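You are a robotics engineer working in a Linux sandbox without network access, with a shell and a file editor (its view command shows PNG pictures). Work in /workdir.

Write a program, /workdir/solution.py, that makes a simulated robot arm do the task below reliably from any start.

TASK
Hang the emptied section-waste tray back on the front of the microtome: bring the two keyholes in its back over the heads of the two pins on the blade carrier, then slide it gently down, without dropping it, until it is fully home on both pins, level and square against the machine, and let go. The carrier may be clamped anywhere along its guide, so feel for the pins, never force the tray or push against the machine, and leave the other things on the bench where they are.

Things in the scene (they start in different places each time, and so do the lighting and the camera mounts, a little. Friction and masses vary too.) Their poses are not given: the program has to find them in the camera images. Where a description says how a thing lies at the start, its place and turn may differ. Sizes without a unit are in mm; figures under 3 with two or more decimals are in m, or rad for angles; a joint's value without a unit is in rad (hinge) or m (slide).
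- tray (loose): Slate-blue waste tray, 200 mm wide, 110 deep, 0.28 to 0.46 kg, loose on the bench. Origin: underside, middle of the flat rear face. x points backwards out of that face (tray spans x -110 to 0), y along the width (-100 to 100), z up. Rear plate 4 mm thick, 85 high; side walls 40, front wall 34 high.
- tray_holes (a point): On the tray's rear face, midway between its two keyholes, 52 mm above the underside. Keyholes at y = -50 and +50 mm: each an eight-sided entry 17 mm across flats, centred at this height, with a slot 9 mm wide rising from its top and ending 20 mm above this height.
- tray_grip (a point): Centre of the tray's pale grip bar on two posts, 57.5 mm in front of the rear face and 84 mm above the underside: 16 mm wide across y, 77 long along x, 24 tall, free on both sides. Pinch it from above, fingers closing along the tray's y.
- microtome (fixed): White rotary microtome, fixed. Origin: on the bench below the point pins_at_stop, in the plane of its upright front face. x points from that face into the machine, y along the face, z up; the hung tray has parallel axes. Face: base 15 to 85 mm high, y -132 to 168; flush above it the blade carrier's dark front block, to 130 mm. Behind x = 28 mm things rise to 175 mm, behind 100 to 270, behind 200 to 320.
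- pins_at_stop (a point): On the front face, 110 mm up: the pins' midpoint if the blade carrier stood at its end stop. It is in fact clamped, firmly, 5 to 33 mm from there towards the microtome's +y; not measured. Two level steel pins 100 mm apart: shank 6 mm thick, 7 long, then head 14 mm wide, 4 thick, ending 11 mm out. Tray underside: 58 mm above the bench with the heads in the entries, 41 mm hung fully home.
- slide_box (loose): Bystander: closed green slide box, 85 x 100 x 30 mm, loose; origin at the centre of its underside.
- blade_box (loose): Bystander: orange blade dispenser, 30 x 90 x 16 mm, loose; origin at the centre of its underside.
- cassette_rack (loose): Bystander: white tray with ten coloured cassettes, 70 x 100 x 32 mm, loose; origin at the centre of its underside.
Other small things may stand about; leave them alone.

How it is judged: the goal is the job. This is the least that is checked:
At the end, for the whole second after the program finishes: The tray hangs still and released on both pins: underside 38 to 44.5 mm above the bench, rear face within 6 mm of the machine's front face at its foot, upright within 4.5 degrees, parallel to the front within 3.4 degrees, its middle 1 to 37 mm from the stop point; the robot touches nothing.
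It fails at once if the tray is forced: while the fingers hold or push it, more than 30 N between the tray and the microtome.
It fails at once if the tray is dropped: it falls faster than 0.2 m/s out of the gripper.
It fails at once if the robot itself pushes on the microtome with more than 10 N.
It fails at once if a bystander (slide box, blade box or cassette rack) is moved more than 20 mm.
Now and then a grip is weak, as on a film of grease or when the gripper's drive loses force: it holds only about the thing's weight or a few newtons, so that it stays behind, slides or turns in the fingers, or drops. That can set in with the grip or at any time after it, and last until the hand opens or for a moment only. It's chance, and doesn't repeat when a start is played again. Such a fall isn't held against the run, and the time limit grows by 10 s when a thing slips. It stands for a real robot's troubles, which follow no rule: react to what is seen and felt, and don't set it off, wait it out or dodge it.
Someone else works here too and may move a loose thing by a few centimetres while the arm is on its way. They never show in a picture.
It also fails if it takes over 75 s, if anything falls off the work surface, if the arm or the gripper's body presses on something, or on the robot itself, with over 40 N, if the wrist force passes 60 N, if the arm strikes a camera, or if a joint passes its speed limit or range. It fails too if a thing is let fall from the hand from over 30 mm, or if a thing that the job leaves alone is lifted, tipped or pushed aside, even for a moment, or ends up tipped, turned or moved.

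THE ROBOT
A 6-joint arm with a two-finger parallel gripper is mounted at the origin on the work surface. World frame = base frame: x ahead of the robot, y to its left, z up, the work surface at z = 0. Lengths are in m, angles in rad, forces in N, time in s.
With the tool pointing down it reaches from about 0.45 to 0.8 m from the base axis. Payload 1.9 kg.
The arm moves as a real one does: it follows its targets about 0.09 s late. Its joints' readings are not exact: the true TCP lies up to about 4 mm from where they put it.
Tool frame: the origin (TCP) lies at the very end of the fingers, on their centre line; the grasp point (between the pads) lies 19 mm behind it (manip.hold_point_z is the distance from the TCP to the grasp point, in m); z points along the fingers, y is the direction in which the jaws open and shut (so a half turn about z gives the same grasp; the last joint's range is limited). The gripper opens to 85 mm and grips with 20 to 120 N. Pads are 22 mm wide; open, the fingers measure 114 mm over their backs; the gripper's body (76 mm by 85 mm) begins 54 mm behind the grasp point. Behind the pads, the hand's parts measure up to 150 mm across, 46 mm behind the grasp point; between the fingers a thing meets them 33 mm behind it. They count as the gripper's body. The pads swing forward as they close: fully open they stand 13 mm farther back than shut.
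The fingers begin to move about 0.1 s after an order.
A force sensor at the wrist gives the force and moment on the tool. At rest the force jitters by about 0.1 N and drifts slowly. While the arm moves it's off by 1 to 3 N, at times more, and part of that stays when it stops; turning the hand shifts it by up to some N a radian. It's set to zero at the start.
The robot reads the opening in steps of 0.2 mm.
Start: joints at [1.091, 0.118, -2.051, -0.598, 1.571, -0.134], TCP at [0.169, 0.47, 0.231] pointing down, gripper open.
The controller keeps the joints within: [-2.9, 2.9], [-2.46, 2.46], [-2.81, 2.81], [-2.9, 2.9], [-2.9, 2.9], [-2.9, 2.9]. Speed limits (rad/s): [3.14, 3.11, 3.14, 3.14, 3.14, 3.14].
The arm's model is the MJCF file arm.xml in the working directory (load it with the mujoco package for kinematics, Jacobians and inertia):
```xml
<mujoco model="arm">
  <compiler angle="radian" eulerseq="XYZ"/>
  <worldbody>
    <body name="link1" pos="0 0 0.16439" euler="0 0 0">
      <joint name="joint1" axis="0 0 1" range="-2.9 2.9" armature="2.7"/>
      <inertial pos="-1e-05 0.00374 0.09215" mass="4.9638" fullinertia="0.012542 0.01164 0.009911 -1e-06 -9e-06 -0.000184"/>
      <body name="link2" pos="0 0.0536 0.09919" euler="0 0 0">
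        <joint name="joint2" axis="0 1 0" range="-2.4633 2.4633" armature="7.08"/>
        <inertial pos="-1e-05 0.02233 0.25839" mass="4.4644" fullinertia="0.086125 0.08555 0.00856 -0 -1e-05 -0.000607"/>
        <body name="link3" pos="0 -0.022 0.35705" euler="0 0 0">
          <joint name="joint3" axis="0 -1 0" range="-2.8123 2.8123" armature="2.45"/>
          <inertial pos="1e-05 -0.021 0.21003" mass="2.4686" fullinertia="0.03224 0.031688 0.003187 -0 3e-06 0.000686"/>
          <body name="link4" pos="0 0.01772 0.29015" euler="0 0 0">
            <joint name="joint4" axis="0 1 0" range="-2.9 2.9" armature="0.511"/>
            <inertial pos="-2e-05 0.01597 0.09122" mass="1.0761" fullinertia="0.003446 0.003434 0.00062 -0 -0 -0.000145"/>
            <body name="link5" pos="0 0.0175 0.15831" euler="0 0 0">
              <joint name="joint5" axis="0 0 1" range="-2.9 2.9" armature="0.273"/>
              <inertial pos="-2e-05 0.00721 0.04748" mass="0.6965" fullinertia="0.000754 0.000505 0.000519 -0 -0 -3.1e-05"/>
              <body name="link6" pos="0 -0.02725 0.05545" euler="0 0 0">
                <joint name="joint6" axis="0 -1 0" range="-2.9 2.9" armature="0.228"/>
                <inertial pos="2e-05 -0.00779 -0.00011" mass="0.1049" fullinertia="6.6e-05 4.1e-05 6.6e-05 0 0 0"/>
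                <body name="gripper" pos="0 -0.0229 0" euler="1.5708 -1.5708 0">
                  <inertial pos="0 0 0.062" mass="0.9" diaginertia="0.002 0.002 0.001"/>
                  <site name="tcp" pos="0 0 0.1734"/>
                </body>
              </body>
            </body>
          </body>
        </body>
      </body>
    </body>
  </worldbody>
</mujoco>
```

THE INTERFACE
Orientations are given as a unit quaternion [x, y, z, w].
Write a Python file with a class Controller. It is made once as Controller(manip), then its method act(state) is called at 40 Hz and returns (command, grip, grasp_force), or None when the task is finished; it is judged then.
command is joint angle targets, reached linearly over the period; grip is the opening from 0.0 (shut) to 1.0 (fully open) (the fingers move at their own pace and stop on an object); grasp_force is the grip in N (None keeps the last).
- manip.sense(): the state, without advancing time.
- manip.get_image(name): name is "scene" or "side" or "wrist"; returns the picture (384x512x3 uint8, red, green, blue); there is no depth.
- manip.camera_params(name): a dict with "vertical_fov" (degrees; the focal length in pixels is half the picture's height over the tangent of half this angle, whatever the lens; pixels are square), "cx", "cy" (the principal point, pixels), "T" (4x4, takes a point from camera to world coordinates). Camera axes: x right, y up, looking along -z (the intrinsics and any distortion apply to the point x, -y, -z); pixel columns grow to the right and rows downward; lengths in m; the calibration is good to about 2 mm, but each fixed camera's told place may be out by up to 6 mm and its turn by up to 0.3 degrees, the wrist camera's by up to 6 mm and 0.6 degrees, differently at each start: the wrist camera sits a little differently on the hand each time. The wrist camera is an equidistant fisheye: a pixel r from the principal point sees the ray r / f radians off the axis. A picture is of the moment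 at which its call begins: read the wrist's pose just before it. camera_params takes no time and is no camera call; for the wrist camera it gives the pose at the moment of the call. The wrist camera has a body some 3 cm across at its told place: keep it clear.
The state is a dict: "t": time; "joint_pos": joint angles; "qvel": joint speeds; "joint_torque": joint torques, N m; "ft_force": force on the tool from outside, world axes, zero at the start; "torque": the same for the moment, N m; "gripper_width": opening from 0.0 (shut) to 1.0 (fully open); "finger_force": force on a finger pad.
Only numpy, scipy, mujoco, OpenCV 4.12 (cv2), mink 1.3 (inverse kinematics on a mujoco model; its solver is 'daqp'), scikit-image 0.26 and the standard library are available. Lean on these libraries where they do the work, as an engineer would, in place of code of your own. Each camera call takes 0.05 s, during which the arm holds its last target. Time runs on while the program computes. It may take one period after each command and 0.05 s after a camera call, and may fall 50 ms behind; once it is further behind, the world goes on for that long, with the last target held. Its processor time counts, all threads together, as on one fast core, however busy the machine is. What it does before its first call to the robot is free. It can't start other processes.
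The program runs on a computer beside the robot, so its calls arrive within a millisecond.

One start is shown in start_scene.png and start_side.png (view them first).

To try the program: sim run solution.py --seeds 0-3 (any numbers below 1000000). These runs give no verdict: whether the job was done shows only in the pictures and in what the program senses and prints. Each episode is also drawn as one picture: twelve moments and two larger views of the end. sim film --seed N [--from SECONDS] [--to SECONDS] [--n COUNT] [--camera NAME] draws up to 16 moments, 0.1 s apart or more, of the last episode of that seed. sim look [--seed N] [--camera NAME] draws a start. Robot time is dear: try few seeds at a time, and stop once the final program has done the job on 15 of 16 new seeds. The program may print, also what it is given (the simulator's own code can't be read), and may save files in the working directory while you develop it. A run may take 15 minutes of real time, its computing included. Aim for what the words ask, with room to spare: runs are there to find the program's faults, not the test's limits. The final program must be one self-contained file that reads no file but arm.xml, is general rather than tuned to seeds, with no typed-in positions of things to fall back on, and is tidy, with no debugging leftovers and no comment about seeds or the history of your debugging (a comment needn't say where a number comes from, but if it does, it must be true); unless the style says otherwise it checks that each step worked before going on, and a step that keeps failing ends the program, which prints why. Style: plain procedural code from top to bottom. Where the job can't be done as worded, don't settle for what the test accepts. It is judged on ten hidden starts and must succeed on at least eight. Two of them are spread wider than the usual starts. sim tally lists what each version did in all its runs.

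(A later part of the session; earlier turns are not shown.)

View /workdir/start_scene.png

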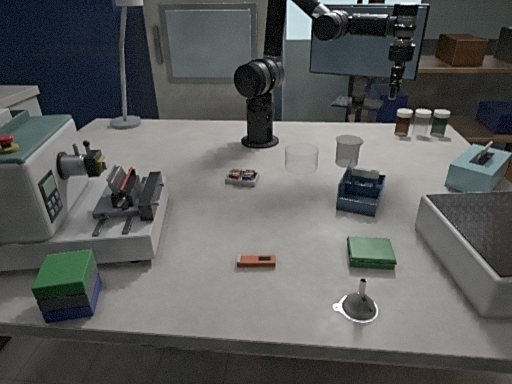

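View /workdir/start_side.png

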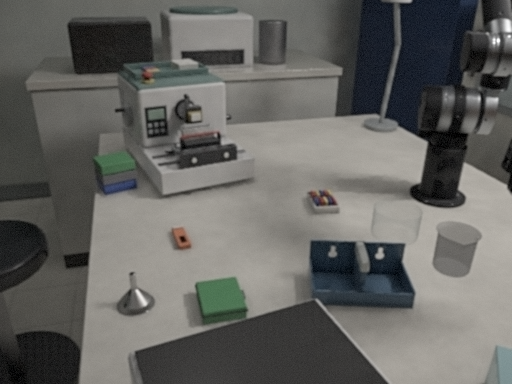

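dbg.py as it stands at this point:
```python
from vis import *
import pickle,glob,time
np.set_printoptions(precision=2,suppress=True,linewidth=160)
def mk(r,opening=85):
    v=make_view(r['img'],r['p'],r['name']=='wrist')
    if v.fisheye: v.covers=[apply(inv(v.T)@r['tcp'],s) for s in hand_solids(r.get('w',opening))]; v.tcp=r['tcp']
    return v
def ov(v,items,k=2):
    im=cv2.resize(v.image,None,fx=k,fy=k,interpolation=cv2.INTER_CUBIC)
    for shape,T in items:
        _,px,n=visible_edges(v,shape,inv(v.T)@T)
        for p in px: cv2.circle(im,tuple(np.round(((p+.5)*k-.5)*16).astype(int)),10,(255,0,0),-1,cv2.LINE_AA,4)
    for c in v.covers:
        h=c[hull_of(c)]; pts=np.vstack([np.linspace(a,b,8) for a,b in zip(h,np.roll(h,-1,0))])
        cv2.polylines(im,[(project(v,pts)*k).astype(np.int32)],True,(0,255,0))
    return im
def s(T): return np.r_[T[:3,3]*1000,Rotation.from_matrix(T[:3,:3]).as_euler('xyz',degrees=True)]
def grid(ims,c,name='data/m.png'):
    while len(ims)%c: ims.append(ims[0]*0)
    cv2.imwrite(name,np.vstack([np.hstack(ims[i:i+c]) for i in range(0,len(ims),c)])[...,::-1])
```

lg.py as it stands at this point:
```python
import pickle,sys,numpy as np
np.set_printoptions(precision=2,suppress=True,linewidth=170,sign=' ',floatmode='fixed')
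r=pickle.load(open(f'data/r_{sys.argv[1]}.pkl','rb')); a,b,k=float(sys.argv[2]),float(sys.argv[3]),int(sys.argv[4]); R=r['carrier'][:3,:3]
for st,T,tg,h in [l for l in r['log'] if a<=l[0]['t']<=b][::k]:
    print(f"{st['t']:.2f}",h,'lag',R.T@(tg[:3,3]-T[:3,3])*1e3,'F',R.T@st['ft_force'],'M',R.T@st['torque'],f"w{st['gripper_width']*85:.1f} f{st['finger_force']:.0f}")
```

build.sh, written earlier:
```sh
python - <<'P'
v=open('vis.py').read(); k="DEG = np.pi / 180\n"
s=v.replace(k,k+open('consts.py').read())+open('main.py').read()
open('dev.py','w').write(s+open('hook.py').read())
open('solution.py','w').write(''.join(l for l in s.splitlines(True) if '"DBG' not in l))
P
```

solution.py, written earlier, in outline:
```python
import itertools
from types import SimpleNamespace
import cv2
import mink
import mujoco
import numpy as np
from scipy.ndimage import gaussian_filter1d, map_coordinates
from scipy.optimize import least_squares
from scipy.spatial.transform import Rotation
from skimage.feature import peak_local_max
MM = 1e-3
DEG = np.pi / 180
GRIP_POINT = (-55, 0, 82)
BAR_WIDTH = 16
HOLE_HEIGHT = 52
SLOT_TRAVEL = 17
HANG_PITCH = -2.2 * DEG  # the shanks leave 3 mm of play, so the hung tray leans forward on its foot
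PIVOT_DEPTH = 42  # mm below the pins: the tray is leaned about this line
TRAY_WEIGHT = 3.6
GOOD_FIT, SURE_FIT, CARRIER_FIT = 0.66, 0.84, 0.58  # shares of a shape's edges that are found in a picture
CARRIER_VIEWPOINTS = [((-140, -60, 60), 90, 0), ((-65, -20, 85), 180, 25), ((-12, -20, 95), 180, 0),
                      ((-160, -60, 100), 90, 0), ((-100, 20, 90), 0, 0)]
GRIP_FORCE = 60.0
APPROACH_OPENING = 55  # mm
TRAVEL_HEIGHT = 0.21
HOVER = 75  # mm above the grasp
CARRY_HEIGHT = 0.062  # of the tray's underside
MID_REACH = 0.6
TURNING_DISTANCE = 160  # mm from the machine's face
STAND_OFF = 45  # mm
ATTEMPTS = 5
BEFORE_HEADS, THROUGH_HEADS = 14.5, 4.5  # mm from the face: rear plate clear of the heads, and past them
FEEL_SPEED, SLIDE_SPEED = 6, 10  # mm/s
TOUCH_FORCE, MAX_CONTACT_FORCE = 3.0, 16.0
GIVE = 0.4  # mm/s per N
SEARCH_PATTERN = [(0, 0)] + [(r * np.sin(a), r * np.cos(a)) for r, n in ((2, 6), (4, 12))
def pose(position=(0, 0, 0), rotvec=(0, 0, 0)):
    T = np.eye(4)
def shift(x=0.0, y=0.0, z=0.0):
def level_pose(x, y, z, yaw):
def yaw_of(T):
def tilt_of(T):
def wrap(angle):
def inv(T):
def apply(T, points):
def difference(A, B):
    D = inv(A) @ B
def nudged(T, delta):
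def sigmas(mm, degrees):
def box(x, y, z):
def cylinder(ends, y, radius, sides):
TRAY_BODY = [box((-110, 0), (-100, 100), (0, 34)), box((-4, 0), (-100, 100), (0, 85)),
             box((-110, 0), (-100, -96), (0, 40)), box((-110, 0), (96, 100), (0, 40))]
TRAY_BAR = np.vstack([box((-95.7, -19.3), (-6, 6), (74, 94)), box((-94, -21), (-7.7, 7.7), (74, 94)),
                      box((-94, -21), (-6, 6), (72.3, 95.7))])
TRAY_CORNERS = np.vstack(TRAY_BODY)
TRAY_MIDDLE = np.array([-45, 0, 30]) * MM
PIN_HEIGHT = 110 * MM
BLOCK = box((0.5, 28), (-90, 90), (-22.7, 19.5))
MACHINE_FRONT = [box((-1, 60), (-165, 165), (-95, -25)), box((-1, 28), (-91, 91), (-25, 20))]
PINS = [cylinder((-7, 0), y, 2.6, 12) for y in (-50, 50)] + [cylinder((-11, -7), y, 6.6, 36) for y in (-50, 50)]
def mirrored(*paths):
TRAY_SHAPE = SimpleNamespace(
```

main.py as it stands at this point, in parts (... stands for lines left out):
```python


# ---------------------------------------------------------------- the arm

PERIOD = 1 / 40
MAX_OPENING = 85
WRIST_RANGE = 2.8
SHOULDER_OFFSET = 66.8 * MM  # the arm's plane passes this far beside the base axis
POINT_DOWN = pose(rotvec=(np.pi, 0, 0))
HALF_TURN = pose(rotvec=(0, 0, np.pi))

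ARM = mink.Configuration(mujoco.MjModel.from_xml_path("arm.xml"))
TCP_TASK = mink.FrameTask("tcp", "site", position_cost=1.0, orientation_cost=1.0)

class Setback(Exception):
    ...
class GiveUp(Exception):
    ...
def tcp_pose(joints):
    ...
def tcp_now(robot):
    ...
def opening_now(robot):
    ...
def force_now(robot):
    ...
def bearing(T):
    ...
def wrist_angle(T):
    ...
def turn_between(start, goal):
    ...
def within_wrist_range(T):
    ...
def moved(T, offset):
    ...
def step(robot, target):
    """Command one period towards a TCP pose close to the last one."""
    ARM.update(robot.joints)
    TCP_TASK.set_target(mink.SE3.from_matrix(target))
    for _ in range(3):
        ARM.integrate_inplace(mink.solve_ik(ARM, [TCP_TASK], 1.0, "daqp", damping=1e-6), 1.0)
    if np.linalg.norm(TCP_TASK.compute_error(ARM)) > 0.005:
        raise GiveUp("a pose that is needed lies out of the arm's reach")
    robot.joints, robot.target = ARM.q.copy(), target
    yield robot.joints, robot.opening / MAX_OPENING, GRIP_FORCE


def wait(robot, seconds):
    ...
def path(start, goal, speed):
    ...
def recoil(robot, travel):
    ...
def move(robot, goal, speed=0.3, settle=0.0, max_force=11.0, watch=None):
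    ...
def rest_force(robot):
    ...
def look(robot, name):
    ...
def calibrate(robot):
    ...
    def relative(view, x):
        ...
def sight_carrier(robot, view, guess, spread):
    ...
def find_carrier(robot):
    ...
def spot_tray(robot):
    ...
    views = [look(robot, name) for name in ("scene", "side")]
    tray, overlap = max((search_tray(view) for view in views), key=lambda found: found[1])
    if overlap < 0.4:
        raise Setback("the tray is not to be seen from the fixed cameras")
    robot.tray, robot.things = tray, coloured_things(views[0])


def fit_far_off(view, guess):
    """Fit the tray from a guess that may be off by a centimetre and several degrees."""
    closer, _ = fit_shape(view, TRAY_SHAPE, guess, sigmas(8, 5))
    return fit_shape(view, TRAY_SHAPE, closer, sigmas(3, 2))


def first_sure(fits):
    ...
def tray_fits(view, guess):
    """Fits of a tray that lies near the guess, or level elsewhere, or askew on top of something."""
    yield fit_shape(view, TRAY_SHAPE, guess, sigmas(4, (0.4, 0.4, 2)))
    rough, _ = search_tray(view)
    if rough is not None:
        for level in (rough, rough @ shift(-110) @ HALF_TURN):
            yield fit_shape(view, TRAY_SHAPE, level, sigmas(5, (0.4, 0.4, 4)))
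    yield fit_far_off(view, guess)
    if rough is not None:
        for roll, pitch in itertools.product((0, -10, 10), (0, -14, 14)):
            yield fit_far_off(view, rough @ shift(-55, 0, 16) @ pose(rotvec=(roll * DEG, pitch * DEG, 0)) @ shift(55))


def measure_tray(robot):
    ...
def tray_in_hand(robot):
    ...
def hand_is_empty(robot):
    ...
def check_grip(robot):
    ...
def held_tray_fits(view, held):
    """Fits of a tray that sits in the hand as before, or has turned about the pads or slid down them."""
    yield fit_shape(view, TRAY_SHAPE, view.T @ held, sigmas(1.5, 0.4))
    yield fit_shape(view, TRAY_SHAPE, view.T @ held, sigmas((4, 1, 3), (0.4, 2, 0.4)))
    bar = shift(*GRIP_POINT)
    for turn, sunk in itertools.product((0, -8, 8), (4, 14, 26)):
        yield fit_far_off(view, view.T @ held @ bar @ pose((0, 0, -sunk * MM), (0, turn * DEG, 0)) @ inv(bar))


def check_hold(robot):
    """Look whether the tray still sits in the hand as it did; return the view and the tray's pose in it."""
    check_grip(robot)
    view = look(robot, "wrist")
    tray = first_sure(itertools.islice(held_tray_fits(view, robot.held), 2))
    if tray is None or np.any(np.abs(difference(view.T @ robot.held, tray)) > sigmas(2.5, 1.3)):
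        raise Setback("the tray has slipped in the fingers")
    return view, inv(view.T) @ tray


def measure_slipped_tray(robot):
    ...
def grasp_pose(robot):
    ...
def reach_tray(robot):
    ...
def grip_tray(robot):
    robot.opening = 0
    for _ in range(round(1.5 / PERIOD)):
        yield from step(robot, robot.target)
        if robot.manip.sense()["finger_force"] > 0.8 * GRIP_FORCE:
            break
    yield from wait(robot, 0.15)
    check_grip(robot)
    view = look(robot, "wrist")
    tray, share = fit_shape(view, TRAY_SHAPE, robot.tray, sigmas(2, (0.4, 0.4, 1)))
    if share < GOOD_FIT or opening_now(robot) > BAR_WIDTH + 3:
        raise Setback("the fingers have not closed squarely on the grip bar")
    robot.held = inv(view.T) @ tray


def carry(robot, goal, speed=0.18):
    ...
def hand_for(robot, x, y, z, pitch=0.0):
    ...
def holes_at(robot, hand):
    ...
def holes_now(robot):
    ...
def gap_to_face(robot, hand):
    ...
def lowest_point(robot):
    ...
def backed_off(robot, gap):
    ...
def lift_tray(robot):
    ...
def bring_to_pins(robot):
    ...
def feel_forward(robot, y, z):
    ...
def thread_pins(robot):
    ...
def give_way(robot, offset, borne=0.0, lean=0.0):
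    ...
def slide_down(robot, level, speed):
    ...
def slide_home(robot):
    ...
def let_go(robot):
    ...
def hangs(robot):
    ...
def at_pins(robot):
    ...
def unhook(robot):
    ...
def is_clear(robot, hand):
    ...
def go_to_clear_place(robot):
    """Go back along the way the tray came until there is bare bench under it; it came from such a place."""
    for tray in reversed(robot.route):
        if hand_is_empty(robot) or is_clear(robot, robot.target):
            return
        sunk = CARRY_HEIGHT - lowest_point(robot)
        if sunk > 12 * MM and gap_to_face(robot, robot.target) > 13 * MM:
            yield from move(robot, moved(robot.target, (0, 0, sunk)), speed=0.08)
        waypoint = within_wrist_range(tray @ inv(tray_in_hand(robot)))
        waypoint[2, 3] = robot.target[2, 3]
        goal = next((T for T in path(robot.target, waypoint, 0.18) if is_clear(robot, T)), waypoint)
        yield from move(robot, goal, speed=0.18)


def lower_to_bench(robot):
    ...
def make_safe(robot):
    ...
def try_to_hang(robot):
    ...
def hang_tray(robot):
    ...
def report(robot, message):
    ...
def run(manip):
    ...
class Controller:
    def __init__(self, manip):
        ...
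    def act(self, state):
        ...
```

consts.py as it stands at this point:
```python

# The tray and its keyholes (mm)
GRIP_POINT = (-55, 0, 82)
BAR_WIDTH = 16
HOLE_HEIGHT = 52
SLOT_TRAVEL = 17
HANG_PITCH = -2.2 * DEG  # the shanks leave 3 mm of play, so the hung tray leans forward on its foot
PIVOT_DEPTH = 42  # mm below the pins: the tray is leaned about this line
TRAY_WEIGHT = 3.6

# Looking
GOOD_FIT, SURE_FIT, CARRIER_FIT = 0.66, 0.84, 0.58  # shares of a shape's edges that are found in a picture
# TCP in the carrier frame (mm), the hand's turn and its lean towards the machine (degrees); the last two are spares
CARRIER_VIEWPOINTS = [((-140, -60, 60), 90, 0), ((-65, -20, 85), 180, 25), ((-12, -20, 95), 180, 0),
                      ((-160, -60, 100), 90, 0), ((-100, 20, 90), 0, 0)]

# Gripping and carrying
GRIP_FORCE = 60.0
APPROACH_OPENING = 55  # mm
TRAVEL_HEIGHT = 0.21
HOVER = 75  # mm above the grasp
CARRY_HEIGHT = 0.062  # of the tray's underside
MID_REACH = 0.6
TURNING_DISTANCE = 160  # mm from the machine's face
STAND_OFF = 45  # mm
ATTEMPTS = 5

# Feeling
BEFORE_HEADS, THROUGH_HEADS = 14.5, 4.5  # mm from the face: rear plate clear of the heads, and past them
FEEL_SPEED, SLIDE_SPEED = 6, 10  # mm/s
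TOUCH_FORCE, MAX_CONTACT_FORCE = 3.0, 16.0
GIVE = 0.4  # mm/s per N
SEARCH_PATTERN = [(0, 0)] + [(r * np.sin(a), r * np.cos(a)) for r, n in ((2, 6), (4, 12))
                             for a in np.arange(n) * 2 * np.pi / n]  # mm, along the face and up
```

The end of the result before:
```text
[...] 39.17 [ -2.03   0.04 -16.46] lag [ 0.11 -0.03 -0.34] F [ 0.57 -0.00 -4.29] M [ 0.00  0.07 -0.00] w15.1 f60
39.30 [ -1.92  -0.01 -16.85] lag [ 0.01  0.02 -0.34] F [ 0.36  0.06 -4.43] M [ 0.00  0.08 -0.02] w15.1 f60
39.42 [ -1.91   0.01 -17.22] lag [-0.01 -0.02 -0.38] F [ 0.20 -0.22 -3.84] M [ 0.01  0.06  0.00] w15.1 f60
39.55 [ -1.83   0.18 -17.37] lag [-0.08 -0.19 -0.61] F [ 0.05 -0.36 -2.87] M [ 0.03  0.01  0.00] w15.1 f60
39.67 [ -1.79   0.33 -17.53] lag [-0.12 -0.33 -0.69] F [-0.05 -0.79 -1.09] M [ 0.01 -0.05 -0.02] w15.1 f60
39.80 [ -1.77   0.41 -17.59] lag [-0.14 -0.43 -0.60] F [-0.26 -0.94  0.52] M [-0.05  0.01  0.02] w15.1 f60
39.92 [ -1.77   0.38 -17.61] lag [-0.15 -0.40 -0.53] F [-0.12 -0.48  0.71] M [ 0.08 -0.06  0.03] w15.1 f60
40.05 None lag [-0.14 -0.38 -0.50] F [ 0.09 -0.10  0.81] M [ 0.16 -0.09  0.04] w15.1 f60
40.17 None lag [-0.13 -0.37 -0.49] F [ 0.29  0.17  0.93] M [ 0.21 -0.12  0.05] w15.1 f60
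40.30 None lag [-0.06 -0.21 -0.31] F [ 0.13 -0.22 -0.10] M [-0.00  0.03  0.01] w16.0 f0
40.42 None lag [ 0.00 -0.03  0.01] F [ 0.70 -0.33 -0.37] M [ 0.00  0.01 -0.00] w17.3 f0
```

```bash
cd /workdir; python - <<'E'
from dbg import *
import solution as S
r=pickle.load(open('data/r_2728.pkl','rb'))
for v in r['views']:
  if v.name=='wrist' and round(v.t,1) in (16.3,22.9,28.9):
    T=v.fits[0][3]; t=time.time(); fits=[]
    def g():
        for f in S.tray_fits(v,level_pose(T[0,3]+.02,T[1,3],.06,yaw_of(T)+.2)): fits.append(round(f[1],2)); yield f
    F=S.first_sure(g()); print(s(T),None if F is None else s(F),fits,time.time()-t)
E
mkdir -p old; mv data/r_* old/; sim run dev.py --seeds 100-105
```

```text
[ 621.9   176.37   21.18   11.24    0.15 -166.75] [ 620.19  176.04   24.29   11.65   -2.12 -167.08] [np.float64(0.15), np.float64(0.58), np.float64(0.46), np.float64(0.59), np.float64(0.78), np.float64(0.75), np.float64(0.7), np.float64(0.77), np.float64(0.58), np.float64(0.65), np.float64(0.99)] 2.79406476020813
[ 623.82  174.01   21.88   11.65   -0.14 -166.02] [ 622.05  174.12   24.88   11.66   -2.38 -166.49] [np.float64(0.14), np.float64(0.63), np.float64(0.45), np.float64(0.5), np.float64(0.77), np.float64(0.75), np.float64(0.74), np.float64(0.77), np.float64(0.57), np.float64(0.67), np.float64(0.96)] 2.975820541381836
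[ 623.54  174.28   21.67   11.6    -0.29 -165.7 ] [ 622.04  174.36   24.38   11.6    -2.2  -166.11] [np.float64(0.16), np.float64(0.58), np.float64(0.61), np.float64(0.53), np.float64(0.77), np.float64(0.76), np.float64(0.79), np.float64(0.78), np.float64(0.57), np.float64(0.61), np.float64(0.97)] 2.824573516845703
seed 100: ran (30.18 s, 0.66 s of it while the program computed)
  peaks (forces smoothed over 0.04 s; joint_speed as a share of its limit): {'wrist_N': 6.22, 'joint_speed': 0.67}
  printed:
    DBG peck 0 0 0.25537841729083927 22.7833
    DBG borne [ -1.96   0.32 -17.88] [-0.02 -0.74  3.25]
    DBG rest [ -1.97   0.36 -18.  ] [-0.12 -0.24  5.15]
    DBG hangs 0.9294871794871795 [ 0.54 -0.15 -0.35  0.   -0.29  0.02]
    28.9 s: the tray hangs on both pins
    data/r_10522.pkl C [ 650.04 -255.19  112.35    0.18   -0.08 -100.77] X [ 0.55  3.5   1.42 -0.04  0.31 -0.05]
    C0.98 C0.96 C0.75 T0.94 T0.92 T0.96 T0.99 T0.99 T0.98 T1.00 T0.99 T0.98 T0.98 T0.98 T0.98 T0.97 T0.98 T0.99 T0.91 T0.85 T0.91 T0.94 T0.93 T0.95 T0.93 T0.93 C0.83 T0.93 T0.90 T0.96 T0.93
seed 101: ran (27.02 s, 0.5 s of it while the program computed)
  peaks (forces smoothed over 0.04 s; joint_speed as a share of its limit): {'wrist_N': 5.6, 'joint_speed': 0.64}
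  printed:
    DBG peck 0 0 0.3258388584561178 19.625
    DBG borne [ -2.05   0.38 -17.89] [ 0.59 -0.76  3.16]
    DBG rest [ -2.05   0.43 -17.99] [0.6  0.4  5.44]
    DBG hangs 0.9869706840390879 [ 0.43  0.21 -0.33  0.14 -0.15  0.03]
    25.7 s: the tray hangs on both pins
    data/r_10525.pkl C [ 671.8  -140.6   112.67    0.11   -0.19  -86.35] X [ 0.03  2.22  0.35  0.1   0.35 -0.64]
    C0.99 C0.95 C0.74 T0.98 T0.97 T0.98 T0.99 T0.99 T0.99 T0.99 T1.00 T0.98 T0.97 T0.99 T0.98 T0.99 T0.99 C0.80 T0.94 T0.91 T0.98 T0.99
seed 102: ran (26.91 s, 0.53 s of it while the program computed)
  peaks (forces smoothed over 0.04 s; joint_speed as a share of its limit): {'wrist_N': 5.17, 'joint_speed': 0.65}; upsets: ['tray was moved 26 mm at 1.4 s']
  printed:
    DBG peck 0 0 0.44020889279401315 19.4333
    DBG borne [ -1.84   0.33 -18.05] [ 0.25 -0.15  3.06]
    DBG rest [ -1.82   0.38 -18.17] [-0.07 -0.1   4.76]
    DBG hangs 0.9543973941368078 [ 0.63  0.18 -0.43  0.07 -0.17  0.06]
    25.6 s: the tray hangs on both pins
    data/r_10526.pkl C [ 557.37 -142.56  111.27    0.12   -0.18  -94.98] X [ 1.69 -3.62  4.8  -0.    0.53 -0.5 ]
    C0.99 C0.95 C0.78 T0.94 T0.90 T0.99 T0.98 T0.98 T0.97 T0.95 T0.95 T0.96 T0.97 T0.99 T0.99 T0.98 C0.70 T0.96 T0.96 T0.94 T0.95
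seed 103: ran (28.6 s, 0.65 s of it while the program computed)
  peaks (forces smoothed over 0.04 s; joint_speed as a share of its limit): {'wrist_N': 4.46, 'joint_speed': 0.67}; upsets: ['tray was moved 18 mm at 1.4 s']
  printed:
    DBG peck 0 0 -0.3057211326887893 21.3
    DBG borne [ -2.25   0.2  -17.74] [-1.2  -1.04  3.74]
    DBG rest [ -2.25   0.22 -17.84] [-1.84 -0.43  5.8 ]
    DBG hangs 0.8815426997245179 [-0.27 -0.28  0.1  -0.03 -0.1   0.1 ]
    27.3 s: the tray hangs on both pins
    data/r_10533.pkl C [ 458.16 -143.04  111.52    0.07   -0.22  -81.79] X [-2.04  1.5   2.24  0.1   0.35  0.09]
    C1.00 C0.96 C0.73 T0.62 T0.90 T0.93 T0.93 T0.96 T0.92 T0.86 T0.88 T0.91 T0.91 T0.91 T0.95 T0.95 T0.87 T0.96 T0.98 T0.97 T0.97 T0.95 T0.95 T0.93 T0.91 T0.88
seed 104: ran (25.26 s, 0.21 s of it while the program computed)
  peaks (forces smoothed over 0.04 s; joint_speed as a share of its limit): {'wrist_N': 5.02, 'joint_speed': 0.65}
  printed:
    DBG peck 0 0 0.42013273104433585 17.6583
    DBG borne [ -1.87   0.73 -17.95] [ 0.07 -0.16  3.46]
    DBG rest [ -1.88   0.66 -18.12] [-0.53  1.15  6.02]
    DBG hangs 0.910828025477707 [ 0.48  0.2  -0.57  0.07 -0.02 -0.01]
    24.0 s: the tray hangs on both pins
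    data/r_15455.pkl C [655.49 -66.31 111.85   0.22  -0.13 -98.8 ] X [ 1.99  3.34 -0.18 -0.14  0.43 -0.35]
    C0.98 C0.97 C0.77 T0.91 T0.94 T0.97 T0.99 T0.99 T0.97 T0.98 T0.98 T0.99 T0.99 C0.78 T0.97 T0.93 T0.98 T0.91
seed 105: ran (28.47 s, 0.4 s of it while the program computed)
  peaks (forces smoothed over 0.04 s; joint_speed as a share of its limit): {'wrist_N': 4.78, 'joint_speed': 0.65}; upsets: ['tray was moved 29 mm at 9.8 s']
  printed:
    DBG peck 0 0 0.15614445375632255 21.25
    DBG borne [ -2.03   0.27 -17.44] [-0.95 -0.62  3.11]
    DBG rest [ -2.04   0.3  -17.58] [-1.53 -0.58  4.36]
    DBG hangs 0.9245283018867925 [ 0.37  0.73 -0.26  0.21 -0.24  0.16]
    27.2 s: the tray hangs on both pins
    data/r_15720.pkl C [ 622.58 -157.76  111.98   -0.07   -0.12  -90.07] X [-4.6  -1.01 -0.05 -0.1   0.32 -0.73]
    C0.99 C0.98 C0.73 T0.90 T0.33 T0.66 T0.94 T0.95 T0.97 T0.93 T0.92 T0.90 T0.91 T0.90 T0.91 T0.92 T0.91 T0.91 T0.96 T0.91 C0.86 T0.97 T0.93 T0.97 T0.92
seed 100 drawn, picture: /workdir/pics/film_29_100.png
seed 101 drawn, picture: /workdir/pics/film_29_101.png
seed 102 drawn, picture: /workdir/pics/film_29_102.png
seed 103 drawn, picture: /workdir/pics/film_29_103.png
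seed 104 drawn, picture: /workdir/pics/film_29_104.png
seed 105 drawn, picture: /workdir/pics/film_29_105.png
6 run
```

```bash
cd /workdir; python - <<'E'
from dbg import *
import solution as S
for f in sorted(glob.glob('data/r_*'))+sorted(glob.glob('old/r_*')):
    r=pickle.load(open(f,'rb')); out=[]
    for v in r['views']:
        if v.name!='wrist' or not v.fits or v.fits[0][0]!='T' or v.fits[0][4]<.66: continue
        T,sh=v.fits[0][3:]
        T2,sh2=S.fit_shape(v,S.TRAY_SHAPE,T,sigmas((4,1,3),(.4,2,.4)))
        d=difference(T,T2)/sigmas(1,1)
        if abs(d[4])>.7: out.append(f'{v.t:.1f}:{sh:.2f}>{sh2:.2f}({d[4]:.1f})')
    print(f,*out)
E
```

```text
data/r_10522.pkl
data/r_10525.pkl
data/r_10526.pkl 8.6:0.94>0.91(2.7) 9.6:0.90>0.87(3.8)
data/r_10533.pkl
data/r_15455.pkl
data/r_15720.pkl
old/r_2728.pkl 7.7:0.95>0.99(-0.9) 8.6:0.89>0.82(-0.7) 10.7:0.96>0.94(-1.1) 16.3:0.91>0.89(-1.1) 17.1:0.90>0.83(-1.4) 19.3:0.92>0.95(0.8) 19.3:0.91>0.94(0.8) 22.9:0.92>0.88(-0.8) 28.9:0.89>0.91(-0.9) 46.3:0.85>0.90(-0.9)
old/r_5411.pkl 35.8:0.86>0.95(-2.3) 36.5:0.89>0.97(-2.3) 37.7:0.92>0.99(-2.0) 38.3:0.94>0.95(-1.3) 38.3:0.94>0.95(-1.2) 38.4:0.94>0.94(-1.1)
old/r_7915.pkl
```

```bash
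cd /workdir; python - <<'E'
s=open('main.py').read()
def rep(a,b):
    global s
    assert a in s,a
    s=s.replace(a,b)
rep('''def fit_far_off(view, guess):''','''def fit_tray(view, guess, spread):
    """Fit the tray. Its pitch shows least, so an imperfect fit is tried again with more freedom in pitch."""
    tray, share = fit_shape(view, TRAY_SHAPE, guess, spread)
    if GOOD_FIT / 2 < share < 0.93:
        pitched, pitched_share = fit_shape(view, TRAY_SHAPE, tray, sigmas((4, 1, 3), (0.4, 2, 0.4)))
        if pitched_share > max(share + 0.05, SURE_FIT):
            return pitched, pitched_share
    return tray, share


def fit_far_off(view, guess):''')
rep("return fit_shape(view, TRAY_SHAPE, closer, sigmas(3, 2))","return fit_shape(view, TRAY_SHAPE, closer, sigmas(3, 2))")
rep("yield fit_shape(view, TRAY_SHAPE, guess, sigmas(4,","yield fit_tray(view, guess, sigmas(4,")
rep("yield fit_shape(view, TRAY_SHAPE, level,","yield fit_tray(view, level,")
rep('''    yield fit_shape(view, TRAY_SHAPE, view.T @ held, sigmas(1.5, 0.4))
    yield fit_shape(view, TRAY_SHAPE, view.T @ held, sigmas((4, 1, 3), (0.4, 2, 0.4)))
''','''    yield fit_tray(view, view.T @ held, sigmas(2, 0.5))
''')
rep('''    tray = first_sure(itertools.islice(held_tray_fits(view, robot.held), 2))
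    if tray is None or''','''    tray, share = fit_tray(view, view.T @ robot.held, sigmas(1.5, 0.4))
    if share < GOOD_FIT or''')
rep("tray, share = fit_shape(view, TRAY_SHAPE, robot.tray, sigmas(2,","tray, share = fit_tray(view, robot.tray, sigmas(2,")
rep('''        if hand_is_empty(robot) or is_clear(robot, robot.target):''','''        barely_held = apply(tray_in_hand(robot), np.array(GRIP_POINT) * MM)[2] > 2 * MM  # the bar is at the fingertips
        if hand_is_empty(robot) or barely_held or is_clear(robot, robot.target):''')
rep('''    """Command one period towards a TCP pose close to the last one."""''','''    """Command a TCP pose close to the last one: in one period, unless a joint would have to move too fast."""''')
rep('''    robot.joints, robot.target = ARM.q.copy(), target
    yield robot.joints, robot.opening / MAX_OPENING, GRIP_FORCE
''','''    periods = int(np.abs(ARM.q - robot.joints).max() / (MAX_JOINT_SPEED * PERIOD)) + 1
    robot.target = target
    for robot.joints in np.linspace(robot.joints, ARM.q, periods + 1)[1:]:
        yield robot.joints, robot.opening / MAX_OPENING, GRIP_FORCE
''')
rep("WRIST_RANGE = 2.8\n","MAX_JOINT_SPEED = 2.5\nWRIST_RANGE = 2.8\n")
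open('main.py','w').write(s)
s=open('consts.py').read().replace("APPROACH_OPENING = 55","APPROACH_OPENING = 80")
open('consts.py','w').write(s)
E
sh build.sh; mv data/r_* old/; sim run dev.py --seeds 106-113 | grep -v -e "DBG rest" -e drawn
```

```text
seed 106: ran (36.08 s, 0.7 s of it while the program computed)
  peaks (forces smoothed over 0.04 s; joint_speed as a share of its limit): {'wrist_N': 5.69, 'joint_speed': 0.67}
  printed:
    13.3 s: the tray has slipped in the fingers
    DBG hangs 0.0 [ 0.  0.  0.  0. -0. -0.]
    DBG peck 0 0 0.13726488266583503 28.675
    DBG borne [ -2.08   0.35 -17.78] [-0.14 -0.65  3.01]
    DBG hangs 0.9305135951661632 [ 0.17  0.42 -0.21  0.19 -0.28  0.12]
    34.7 s: the tray hangs on both pins
    data/r_23246.pkl C [ 546.14 -214.93  111.27    0.02   -0.07  -91.11] X [-1.48  0.04 -1.49 -0.1  -0.09 -0.24]
    C0.99 C0.99 C0.73 T0.93 T0.93 T0.98 T1.00 T0.99 T0.99 T0.99 T0.99 T0.99 T0.99 T0.98 T0.49 T0.98 T0.59 T0.98 T0.00 T0.76 T0.97 T0.96 T0.98 T0.99 T0.99 T0.98 T0.99 T0.98 T0.85 T0.86 T0.89 T0.89 T0.93 T0.93 T0.92 T0.91 T0.92 T0.93 C0.76 T0.94 T0.93 T0.98 T0.93
seed 107: ran (35.74 s, 0.69 s of it while the program computed)
  peaks (forces smoothed over 0.04 s; joint_speed as a share of its limit): {'wrist_N': 5.81, 'joint_speed': 0.67}
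  printed:
    12.8 s: the tray has slipped in the fingers
    DBG hangs 0.0 [-0.  0.  0.  0.  0. -0.]
    DBG peck 0 0 -0.2856212099045685 28.4667
    DBG borne [ -2.44   0.24 -17.37] [ 0.2  -1.02  3.14]
    DBG hangs 0.8770053475935828 [-0.11 -0.23  0.28 -0.01 -0.36  0.07]
    34.4 s: the tray hangs on both pins
    data/r_23248.pkl C [ 611.57 -245.47  111.34   -0.05   -0.07  -84.35] X [-1.09 -0.93  2.69 -0.22 -0.   -0.18]
    C0.98 C0.98 C0.71 T0.67 T0.71 T0.99 T0.98 T0.98 T0.97 T0.85 T0.96 T0.94 T0.93 T0.93 T0.85 T0.95 T0.92 T0.95 T0.00 T0.89 T0.98 T0.97 T0.97 T0.97 T0.84 T0.90 T0.90 T0.90 T0.89 T0.89 T0.90 T0.90 T0.89 T0.89 T0.86 T0.86 T0.90 T0.90 T0.95 T0.90 T0.90 T0.93 T0.93 T0.96 T0.96 T0.97 T0.95 T0.88
seed 108: ran (25.62 s, 0.62 s of it while the program computed)
  peaks (forces smoothed over 0.04 s; joint_speed as a share of its limit): {'wrist_N': 4.75, 'joint_speed': 0.65}; upsets: ['tray was moved 27 mm at 1.4 s']
  printed:
    DBG peck 0 0 1.6290742425224372 19.6167
    19.9 s: the tray has slipped in the fingers
    DBG borne [ -1.6    0.35 -19.2 ] [-1.68 -0.85  3.37]
    DBG hangs 0.928125 [ 0.58  0.27 -0.54  0.11 -0.15  0.13]
    24.3 s: the tray hangs on both pins
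    data/r_23253.pkl C [553.35 -70.84 111.35   0.05  -0.23 -93.84] X [-0.18  3.29  4.49 -0.07  0.06 -0.18]
    C0.97 C0.93 C0.76 T0.65 T0.64 T0.96 T0.98 T0.98 T0.99 T0.99 T0.99 T0.99 T0.98 T0.98 T0.92 T0.94 T0.92 T0.94 T0.82 T0.84 T0.88 T0.91 C0.83 T0.91 T0.94 T0.91 T0.93 T0.85 T0.98 T0.86 T0.97 T0.89 T0.92 T0.93
seed 109: ran (27.83 s, 0.46 s of it while the program computed)
  peaks (forces smoothed over 0.04 s; joint_speed as a share of its limit): {'wrist_N': 5.84, 'joint_speed': 0.65}
  printed:
    DBG peck 0 0 0.23936266225439468 20.4833
    DBG borne [ -2.08   0.31 -17.63] [ 0.55 -1.25  3.11]
    DBG hangs 0.9787234042553191 [ 0.73  0.51 -0.1   0.2  -0.34  0.09]
    26.5 s: the tray hangs on both pins
    data/r_23256.pkl C [ 657.69 -176.26  111.61    0.12   -0.04  -94.18] X [-4.69 -0.76 -0.56 -0.26  0.57  0.04]
    C0.99 C0.99 C0.74 T0.25 T0.93 T0.88 T0.90 T0.97 T0.97 T0.90 T0.90 T0.90 T0.90 T0.90 T0.90 T0.93 T0.93 T0.91 T0.91 T0.90 T0.90 T0.90 T0.90 T0.90 T0.90 T0.95 T0.99 T0.99 T0.99 T0.96 C0.85 T0.97 T0.92 T0.92 T0.99 T0.98
seed 110: ran (31.98 s, 0.21 s of it while the program computed)
  peaks (forces smoothed over 0.04 s; joint_speed as a share of its limit): {'wrist_N': 5.34, 'joint_speed': 0.65}
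  printed:
    10.4 s: the grip has lost its force
    DBG hangs 0.1827956989247312 [-2.5  -1.68 -0.33  0.12 -0.14  0.53]
    DBG peck 0 0 0.23385615936470905 24.5583
    DBG borne [ -1.8    0.31 -17.96] [-0.39 -0.26  3.01]
    DBG hangs 0.96 [ 0.7   0.25 -0.43  0.06 -0.34  0.02]
    30.7 s: the tray hangs on both pins
    data/r_28334.pkl C [ 566.74 -174.41  111.77    0.15   -0.05  -90.23] X [ 0.04  4.55 -1.17 -0.31  0.26 -0.37]
    C0.96 C0.94 C0.75 T0.98 T0.97 T0.99 T0.99 T1.00 T0.18 T0.98 T0.98 T0.99 T0.99 T0.99 T0.97 T0.97 T0.97 T0.97 T0.98 T0.99 T0.99 T0.99 C0.83 T0.95 T0.96 T0.99 T0.96
seed 111: ran (27.73 s, 0.41 s of it while the program computed)
  peaks (forces smoothed over 0.04 s; joint_speed as a share of its limit): {'wrist_N': 5.68, 'joint_speed': 0.66}
  printed:
    DBG peck 0 0 0.31758882164598734 20.3333
    DBG borne [ -1.93   0.29 -17.9 ] [-0.16 -0.58  3.27]
    DBG hangs 0.9755351681957186 [ 0.76  0.43 -0.3   0.25 -0.28  0.15]
    26.4 s: the tray hangs on both pins
    data/r_28423.pkl C [549.4  -84.42 111.55   0.05  -0.13 -86.66] X [-0.62  2.18  0.36 -0.23  0.27 -0.72]
    C0.99 C0.95 C0.73 T0.92 T0.93 T0.93 T0.95 T0.96 T0.93 T0.93 T0.90 T0.90 T0.91 T0.91 T0.91 T0.91 T0.91 T0.91 T0.92 T0.92 T0.95 T0.89 T0.89 T0.90 T0.90 T0.89 T0.89 T0.84 T0.84 T0.95 T0.99 T0.98 T0.97 T0.96 C0.73 T0.94 T0.96 T0.98 T0.98
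seed 112: ran (26.76 s, 0.63 s of it while the program computed)
  peaks (forces smoothed over 0.04 s; joint_speed as a share of its limit): {'wrist_N': 8.43, 'joint_speed': 0.65}
  printed:
    DBG peck 0 0 0.34396037800878815 19.1083
    DBG borne [ -2.06   0.8  -18.01] [ 5.99 -0.75  3.04]
    DBG hangs 0.959375 [ 0.46  1.07 -0.54  0.25 -0.27  0.15]
    25.4 s: the tray hangs on both pins
    data/r_29242.pkl C [ 532.51 -120.06  110.96   -0.05   -0.02 -101.36] X [-3.19 -0.2  -1.18 -0.15  0.21 -0.62]
    C0.98 C0.97 C0.74 T0.88 T0.90 T0.87 T0.86 T0.86 T0.89 T0.90 T0.93 T0.93 T0.95 T0.94 T0.96 T0.93 T0.94 T0.91 T0.93 T0.86 T0.87 C0.85 T0.89 T0.87 T0.90 T0.91 T0.97 T0.96
seed 113: ran (27.49 s, 0.47 s of it while the program computed)
  peaks (forces smoothed over 0.04 s; joint_speed as a share of its limit): {'wrist_N': 5.78, 'joint_speed': 0.58}
  printed:
    DBG peck 0 0 -0.5194938994874063 20.4167
    DBG borne [ -2.92   0.34 -16.89] [-0.31 -0.71  3.06]
    DBG hangs 0.9944598337950139 [ 0.46  0.31  0.81  0.16 -0.96 -0.01]
    26.2 s: the tray hangs on both pins
    data/r_29331.pkl C [ 678.6  -195.03  112.19    0.15   -0.34  -90.18] X [ 0.29 -5.47 -0.71 -0.08  0.57  0.07]
    C0.98 C1.00 C0.76 T0.93 T0.93 T0.88 T0.90 T0.96 T0.97 T0.96 T0.97 T0.97 T0.98 T0.95 T0.95 T0.94 T0.95 T0.96 T0.97 T0.95 T0.96 T0.96 T0.96 T0.96 T0.97 T0.96 T0.99
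8 run
```

```bash
cd /workdir; python - <<'E'
from dbg import *
for f,a,b in (('23246',12.4,14),('23248',11.9,13.4),('23253',16,21),('29242',15,20)):
  r=pickle.load(open(f'data/r_{f}.pkl','rb')); print(f)
  for v in r['views']:
    if a<v.t<b and v.name=='wrist':
      for f in v.fits: 
        if f[0]=='T': print(round(v.t,2),s(inv(v.tcp)@f[3]),round(f[4],2))
E
python lg.py 29242 18.8 24 5;echo; python lg.py 23253 18.8 23 5; python lg.py 23248 12 13 2
```

View /workdir/pics/film_30_108.png

```text
23246
12.66 [  55.13    0.59   63.28 -179.96    0.01    0.12] 0.98
13.26 [ 55.83   0.55  67.08 179.89   0.07   0.14] 0.49
13.26 [  51.19    0.47   71.14 -179.92   -2.68    0.18] 0.98
13.31 [  55.56    0.38   68.41 -179.95    0.      0.18] 0.59
13.31 [  51.17    0.47   71.16 -179.89   -2.7     0.19] 0.98
23248
12.09 [-54.9    1.21  63.6  179.93  -0.14 179.81] 0.94
12.34 [-54.9    1.2   63.61 179.93  -0.14 179.8 ] 0.93
12.34 [-54.96   1.2   63.47 179.9   -0.04 179.81] 0.93
12.74 [-53.45   1.07  66.1  179.96  -0.54 179.76] 0.85
12.74 [-52.73   1.03  67.63 179.82  -1.62 179.78] 0.95
12.79 [-53.24   1.09  66.58 179.9   -0.85 179.76] 0.92
12.79 [-52.74   1.06  67.65 179.8   -1.63 179.78] 0.95
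23253
16.72 [ 52.89   0.02  64.98 179.98  -1.14   0.4 ] 0.91
16.72 [ 52.81   0.04  65.02 179.99  -1.22   0.41] 0.93
19.84 [ 52.48  -0.2   65.93 179.95  -0.91   0.27] 0.85
19.84 [ 49.51  -0.11  67.53 179.95  -2.69   0.27] 0.98
19.89 [ 52.24  -0.2   66.19 179.95  -1.02   0.25] 0.86
19.89 [ 49.4   -0.13  67.58 179.95  -2.75   0.25] 0.97
29242
15.47 [ 55.47   0.34  63.27 179.98   0.01   0.32] 0.89
15.47 [ 55.54   0.33  63.25 180.     0.06   0.31] 0.87
16.35 [ 55.53   0.39  63.26 179.96   0.04   0.32] 0.9
16.35 [ 55.58   0.38  63.23 179.96   0.08   0.31] 0.91
19.33 [ 55.27   0.32  63.3  179.96  -0.06   0.21] 0.97
18.81 [-1.10  0.01 -0.02] lag [ 0.69 -0.01 -0.00] F [ 0.30 -0.11 -3.25] M [ 0.00  0.01  0.02] w15.3 f59
18.93 [-0.34  0.01 -0.00] lag [ 0.68 -0.01 -0.01] F [ 0.22 -0.31 -3.16] M [-0.01  0.02  0.01] w15.3 f59
19.06 [ 0.23  0.02 -0.02] lag [ 0.87  0.02 -0.00] F [-1.68 -0.25 -3.13] M [-0.04  0.45  0.15] w15.3 f59
19.18 [ 0.35  0.03 -0.02] lag [-0.92  0.03 -0.01] F [-4.92  0.68 -3.39] M [ 0.08  1.08  0.11] w15.3 f59
19.31 [ 0.34  0.02 -0.03] lag [-0.90  0.03 -0.00] F [-5.05  0.55 -3.48] M [ 0.08  1.10  0.10] w15.3 f59
19.48 [ 0.35  0.07  0.00] lag [-1.16 -0.00 -1.29] F [-5.04 -0.56 -3.90] M [-0.16  1.11  0.12] w15.3 f59
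19.61 [ 0.35  0.46  0.43] lag [-1.41 -0.36 -2.97] F [-5.28 -0.71 -4.43] M [-0.17  1.17  0.11] w15.3 f59
19.73 [ 0.36  0.92  0.35] lag [-1.70 -0.83 -4.15] F [-6.12 -0.49 -2.66] M [-0.15  1.30  0.17] w15.3 f59
19.86 [ 0.36  1.21 -0.59] lag [-2.02 -1.13 -4.45] F [-6.76 -0.14 -2.37] M [-0.03  1.37  0.21] w15.3 f59
19.98 [ 0.36  1.27 -1.76] lag [-2.34 -1.22 -4.49] F [-6.64 -0.21 -1.96] M [ 0.00  1.41  0.24] w15.3 f59
20.11 [ 0.36  1.28 -3.00] lag [-2.67 -1.25 -4.49] F [-6.80  0.14 -1.97] M [ 0.01  1.41  0.27] w15.3 f59
20.23 [ 0.33  1.24 -4.28] lag [-2.85 -1.25 -4.43] F [-2.96  0.36 -2.57] M [ 0.06  0.76  0.29] w15.3 f59
20.36 [-0.24  0.73 -6.74] lag [-2.34 -0.84 -3.21] F [-0.28  0.09 -2.87] M [ 0.02  0.20  0.09] w15.3 f59
20.48 [-1.01  0.18 -9.35] lag [-1.57 -0.29 -1.86] F [ 0.83 -0.15 -3.19] M [-0.00  0.01  0.00] w15.3 f59
20.61 [ -1.79   0.08 -11.08] lag [-0.79 -0.14 -1.37] F [ 0.23  0.00 -3.63] M [ 0.00  0.01  0.01] w15.3 f59
20.73 [ -2.31   0.06 -12.49] lag [-0.27 -0.08 -1.21] F [ 0.50  0.32 -3.40] M [ 0.01  0.01  0.01] w15.3 f59
20.86 [ -2.59  -0.03 -13.71] lag [-0.17  0.03 -0.24] F [ 0.44  0.21 -3.45] M [ 0.01 -0.03  0.02] w15.3 f59
20.98 [ -2.56  -0.09 -13.77] lag [-0.32  0.09 -0.15] F [ 1.59  0.13 -3.65] M [ 0.01 -0.17  0.05] w15.3 f59
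21.11 [ -2.53  -0.12 -13.74] lag [-0.43  0.12 -0.18] F [ 2.11  0.46 -3.53] M [ 0.05 -0.36  0.10] w15.3 f59
21.23 [ -2.52  -0.17 -13.76] lag [-0.50  0.16 -0.16] F [ 3.10  0.83 -2.75] M [ 0.09 -0.53  0.16] w15.3 f59
21.36 [ -2.45  -0.24 -13.82] lag [-0.55  0.22 -0.10] F [ 4.62  0.48 -2.50] M [ 0.09 -0.73  0.20] w15.3 f59
21.48 [ -2.41  -0.31 -13.90] lag [-0.53  0.30 -0.03] F [ 5.66  0.83 -2.62] M [ 0.09 -0.91  0.20] w15.3 f59
21.61 [ -2.32  -0.38 -13.97] lag [-0.42  0.38 -0.06] F [ 5.41  1.09 -2.50] M [ 0.08 -0.94  0.18] w15.3 f59
21.73 [ -2.27  -0.33 -14.24] lag [-0.24  0.34 -0.11] F [ 5.37 -0.15 -2.14] M [-0.13 -0.98  0.13] w15.3 f59
21.86 [ -2.22  -0.20 -14.53] lag [-0.06  0.21 -0.23] F [ 5.15 -0.04 -2.69] M [-0.08 -0.93  0.13] w15.3 f59
21.98 [ -2.21  -0.04 -14.82] lag [ 0.15  0.06 -0.34] F [ 5.65 -0.36 -2.37] M [-0.12 -1.04  0.14] w15.3 f59
22.11 [ -2.17   0.09 -15.10] lag [ 0.37 -0.08 -0.47] F [ 5.99 -0.19 -2.58] M [-0.10 -1.04  0.15] w15.3 f59
22.23 [ -2.17   0.26 -15.36] lag [ 0.61 -0.24 -0.61] F [ 6.36 -0.36 -2.57] M [-0.09 -1.04  0.17] w15.3 f59
22.36 [ -2.15   0.43 -15.62] lag [ 0.86 -0.41 -0.76] F [ 6.52 -0.41 -2.87] M [-0.10 -1.11  0.19] w15.3 f59
22.48 [ -2.14   0.60 -15.88] lag [ 1.13 -0.57 -0.92] F [ 6.59 -0.47 -2.81] M [-0.11 -1.17  0.19] w15.3 f59
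22.61 [ -2.09   0.65 -16.22] lag [ 1.35 -0.62 -0.98] F [ 5.91  0.26 -2.62] M [ 0.03 -1.06  0.20] w15.3 f59
22.73 [ -2.09   0.61 -16.64] lag [ 1.61 -0.57 -0.97] F [ 6.36  0.42 -2.22] M [-0.02 -1.15  0.18] w15.3 f59
22.86 [ -2.10   0.64 -17.03] lag [ 1.89 -0.57 -0.97] F [ 6.87  0.33 -1.98] M [-0.02 -1.21  0.14] w15.3 f59
22.98 [ -2.07   0.65 -17.40] lag [ 2.15 -0.56 -0.97] F [ 6.42  0.18 -1.98] M [-0.00 -1.11  0.10] w15.3 f59
23.11 [ -2.05   0.65 -17.78] lag [ 2.41 -0.53 -0.97] F [ 6.85  0.02 -1.55] M [-0.02 -1.17  0.09] w15.3 f59
23.23 [ -2.05   0.78 -17.97] lag [ 2.70 -0.63 -1.09] F [ 6.42 -0.79 -0.21] M [-0.14 -1.20  0.05] w15.3 f59
23.36 [ -2.05   0.87 -18.08] lag [ 2.97 -0.72 -0.98] F [ 6.30 -1.14  0.77] M [-0.20 -1.21  0.02] w15.3 f59
23.48 [ -2.05   0.90 -18.06] lag [ 3.22 -0.75 -1.00] F [ 5.45 -0.92  0.80] M [-0.17 -1.06 -0.01] w15.3 f59
23.61 None lag [ 3.15 -0.75 -0.99] F [-0.09 -0.00  1.58] M [ 0.00 -0.08 -0.02] w15.3 f59
23.73 None lag [ 2.92 -0.79 -1.01] F [-4.44 -1.08  5.97] M [-0.19  0.65 -0.07] w15.3 f60
23.86 None lag [ 2.69 -0.84 -1.01] F [-5.32 -0.13  5.76] M [-0.09  0.96 -0.03] w15.8 f8
23.98 None lag [ 1.42 -0.30 -0.40] F [ 0.83 -0.26 -0.23] M [ 0.00  0.00  0.02] w17.1 f0

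18.82 [-2.81  0.06  0.04] lag [ 0.61 -0.05 -0.04] F [ 0.57  0.33 -4.05] M [ 0.00  0.03  0.00] w15.3 f58
18.94 [-2.05  0.01 -0.02] lag [ 0.60 -0.01  0.02] F [ 0.45  0.61 -4.08] M [ 0.01  0.04 -0.00] w15.3 f58
19.07 [-1.31 -0.03 -0.07] lag [ 0.61  0.02  0.08] F [ 0.64  0.49 -4.22] M [ 0.01  0.02  0.01] w15.3 f58
19.19 [-0.56 -0.05 -0.12] lag [ 0.61  0.04  0.13] F [ 0.68  0.14 -3.88] M [-0.01  0.03  0.01] w15.3 f58
19.32 [ 0.14 -0.08 -0.17] lag [ 0.66  0.09  0.17] F [-0.58  0.13 -4.27] M [-0.05  0.22  0.08] w15.3 f58
19.44 [ 0.60  0.04  0.10] lag [ 0.95  0.00 -0.10] F [-1.56  0.15 -4.11] M [-0.00  0.41  0.12] w15.1 f58
19.57 [ 1.31  0.19  0.25] lag [ 0.99 -0.15 -0.25] F [-1.96  0.43 -3.26] M [ 0.02  0.52  0.12] w15.1 f58
19.69 [ 1.87  0.20  0.24] lag [-1.14 -0.16 -0.24] F [-0.75  0.36 -3.85] M [ 0.02  0.29  0.10] w15.1 f58
19.82 [ 1.87  0.20  0.24] lag [-1.14 -0.15 -0.24] F [-0.75  0.43 -3.86] M [ 0.03  0.29  0.11] w15.1 f58
20.04 [-0.22  0.23 -2.69] lag [-1.19 -0.16 -1.12] F [-1.38  0.61 -3.80] M [ 0.05  0.41  0.17] w15.1 f58
20.17 [-0.19  0.34 -2.51] lag [-1.28 -0.29 -2.17] F [-0.78  0.18 -3.93] M [-0.04  0.30  0.12] w15.1 f58
20.29 [-0.18  0.60 -2.80] lag [-1.33 -0.54 -2.75] F [-0.77  0.42 -3.68] M [ 0.02  0.31  0.13] w15.1 f58
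20.42 [-0.40  0.37 -4.56] lag [-1.14 -0.33 -1.87] F [ 0.47  0.64 -3.93] M [ 0.00  0.06  0.02] w15.1 f58
20.54 [-0.77  0.12 -6.18] lag [-0.77 -0.08 -1.13] F [ 0.74  0.62 -4.03] M [ 0.01  0.01  0.00] w15.1 f58
20.67 [-1.13  0.11 -7.28] lag [-0.41 -0.05 -0.91] F [ 0.82  0.36 -3.56] M [ 0.01  0.02 -0.00] w15.1 f58
20.79 [-1.38  0.11 -8.24] lag [-0.16 -0.03 -0.82] F [ 0.44  0.32 -3.73] M [-0.00  0.02  0.00] w15.1 f58
20.92 [-1.47  0.10 -9.17] lag [-0.06 -0.01 -0.76] F [ 0.79  0.12 -3.65] M [ 0.01  0.01  0.01] w15.1 f58
21.04 [ -1.52   0.11 -10.06] lag [-0.02 -0.01 -0.75] F [ 0.69  0.78 -3.80] M [ 0.02  0.01 -0.01] w15.1 f58
21.17 [ -1.53   0.10 -10.95] lag [-0.00 -0.01 -0.74] F [ 0.97  0.41 -3.85] M [ 0.01  0.02 -0.01] w15.1 f58
21.29 [ -1.54   0.09 -11.84] lag [-0.00  0.01 -0.72] F [ 0.74  0.13 -4.03] M [ 0.00  0.02 -0.00] w15.1 f58
21.42 [ -1.53   0.09 -12.70] lag [-0.01  0.00 -0.74] F [ 0.94  0.32 -3.72] M [-0.00  0.01  0.01] w15.1 f58
21.54 [ -1.54   0.10 -13.58] lag [ 0.00 -0.00 -0.73] F [ 0.74  0.52 -4.14] M [ 0.01  0.02  0.00] w15.1 f58
21.67 [ -1.55   0.09 -14.46] lag [ 0.01  0.01 -0.73] F [ 1.08  0.43 -3.91] M [ 0.02  0.01 -0.00] w15.1 f58
21.79 [ -1.55   0.09 -15.35] lag [ 0.01  0.01 -0.72] F [ 0.87  0.09 -3.88] M [ 0.01  0.01  0.00] w15.1 f58
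21.92 [ -1.55   0.10 -16.22] lag [ 0.01 -0.00 -0.72] F [ 0.99  0.15 -4.35] M [ 0.01  0.01  0.00] w15.1 f58
22.04 [ -1.56   0.13 -17.04] lag [ 0.02 -0.03 -0.77] F [ 0.67  0.03 -2.84] M [ 0.03 -0.00  0.03] w15.1 f59
22.17 [ -1.54   0.33 -17.68] lag [-0.00 -0.23 -0.99] F [ 0.31  0.17 -2.71] M [ 0.05 -0.00  0.01] w15.1 f58
22.29 [ -1.55   0.25 -18.62] lag [ 0.01 -0.15 -0.91] F [ 0.57  0.38 -2.94] M [ 0.06 -0.01  0.01] w15.1 f58
22.47 None lag [ 0.10 -0.44 -0.66] F [-1.31 -0.56  1.06] M [-0.19  0.27  0.15] w15.1 f59
22.59 None lag [ 0.18 -0.48 -0.60] F [-1.31  0.25  1.38] M [-0.03  0.27  0.14] w15.1 f59
22.72 None lag [ 0.17 -0.45 -0.56] F [-0.70  0.97 -0.35] M [ 0.15  0.19  0.15] w15.6 f22
22.84 None lag [ 0.18 -0.10 -0.09] F [ 0.70  0.33 -0.39] M [ 0.00  0.02  0.00] w16.8 f0
22.97 None lag [ 0.17 -0.03  0.02] F [ 0.90  0.25 -0.30] M [ 0.00 -0.02  0.01] w18.2 f0
12.02 [-354.23   13.75  -17.94] lag [-0.07  0.49 10.35] F [-0.29 -0.34 -4.33] M [ 0.02 -0.02 -0.04] w15.1 f59
12.07 [-354.19   14.20  -12.36] lag [-0.09  0.05  8.48] F [ 0.45 -0.24 -5.34] M [ 0.06 -0.00 -0.00] w15.1 f59
12.17 [-354.16   14.81   -3.70] lag [-0.13 -0.54  2.77] F [-0.57  0.01 -3.30] M [ 0.02 -0.02 -0.02] w15.1 f59
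12.22 [-354.15   14.96   -1.73] lag [-0.13 -0.69  3.04] F [-0.60  0.20 -4.40] M [ 0.10 -0.02 -0.04] w15.1 f59
12.27 [-354.18   14.39   -0.56] lag [-0.10 -0.14  3.38] F [-0.25  0.43 -4.70] M [ 0.02 -0.02 -0.01] w15.1 f59
12.32 [-354.20   13.93    0.81] lag [-0.08  0.29  2.58] F [-0.57  0.03 -4.85] M [-0.02 -0.02 -0.01] w15.1 f59
12.42 [-354.09   14.27    3.28] lag [ 0.78 -0.39  0.04] F [-0.20 -0.12 -3.79] M [ 0.01 -0.06  0.01] w15.1 f58
12.47 [-354.05   14.38    3.58] lag [ 3.60 -1.56 -0.28] F [ 0.32 -0.12 -3.63] M [-0.02 -0.02  0.00] w15.4 f40
12.52 [-353.91   14.42    3.79] lag [ 8.14 -3.35 -0.50] F [-0.95 -0.52 -5.10] M [-0.19  0.17  0.01] w15.1 f64
12.57 [-352.16   14.03    4.16] lag [12.85 -5.38 -0.85] F [-1.34  0.63 -4.15] M [ 0.09  0.17 -0.01] w15.1 f64
12.62 [-348.05   12.11    4.03] lag [16.92 -6.53 -0.62] F [-1.75  0.45 -4.49] M [ 0.06  0.14 -0.03] w15.1 f64
12.67 [-341.83    9.44    3.73] lag [20.20 -7.42 -0.25] F [-1.85  0.57 -4.81] M [ 0.05  0.12 -0.01] w15.1 f64
12.72 [-333.74    6.24    3.53] lag [22.77 -8.22 -0.03] F [-1.57  1.33 -4.79] M [ 0.05  0.09 -0.01] w15.1 f64
12.87 [-309.92   -1.59    0.66] lag [-1.22  0.73 -0.35] F [ 1.83 -0.67 -4.39] M [-0.13 -0.31 -0.01] w15.1 f64
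12.92 [-308.91   -1.54    0.88] lag [-2.31  0.71 -1.50] F [ 0.44  0.30 -4.39] M [ 0.05 -0.13 -0.02] w15.1 f64
12.97 [-308.82   -1.20    1.13] lag [-2.34  0.38 -3.20] F [-0.08  0.07 -4.48] M [ 0.03 -0.05 -0.02] w15.1 f64
```

```text
The path /workdir/pics/film_30_108.png does not exist. Please provide a valid path.
```

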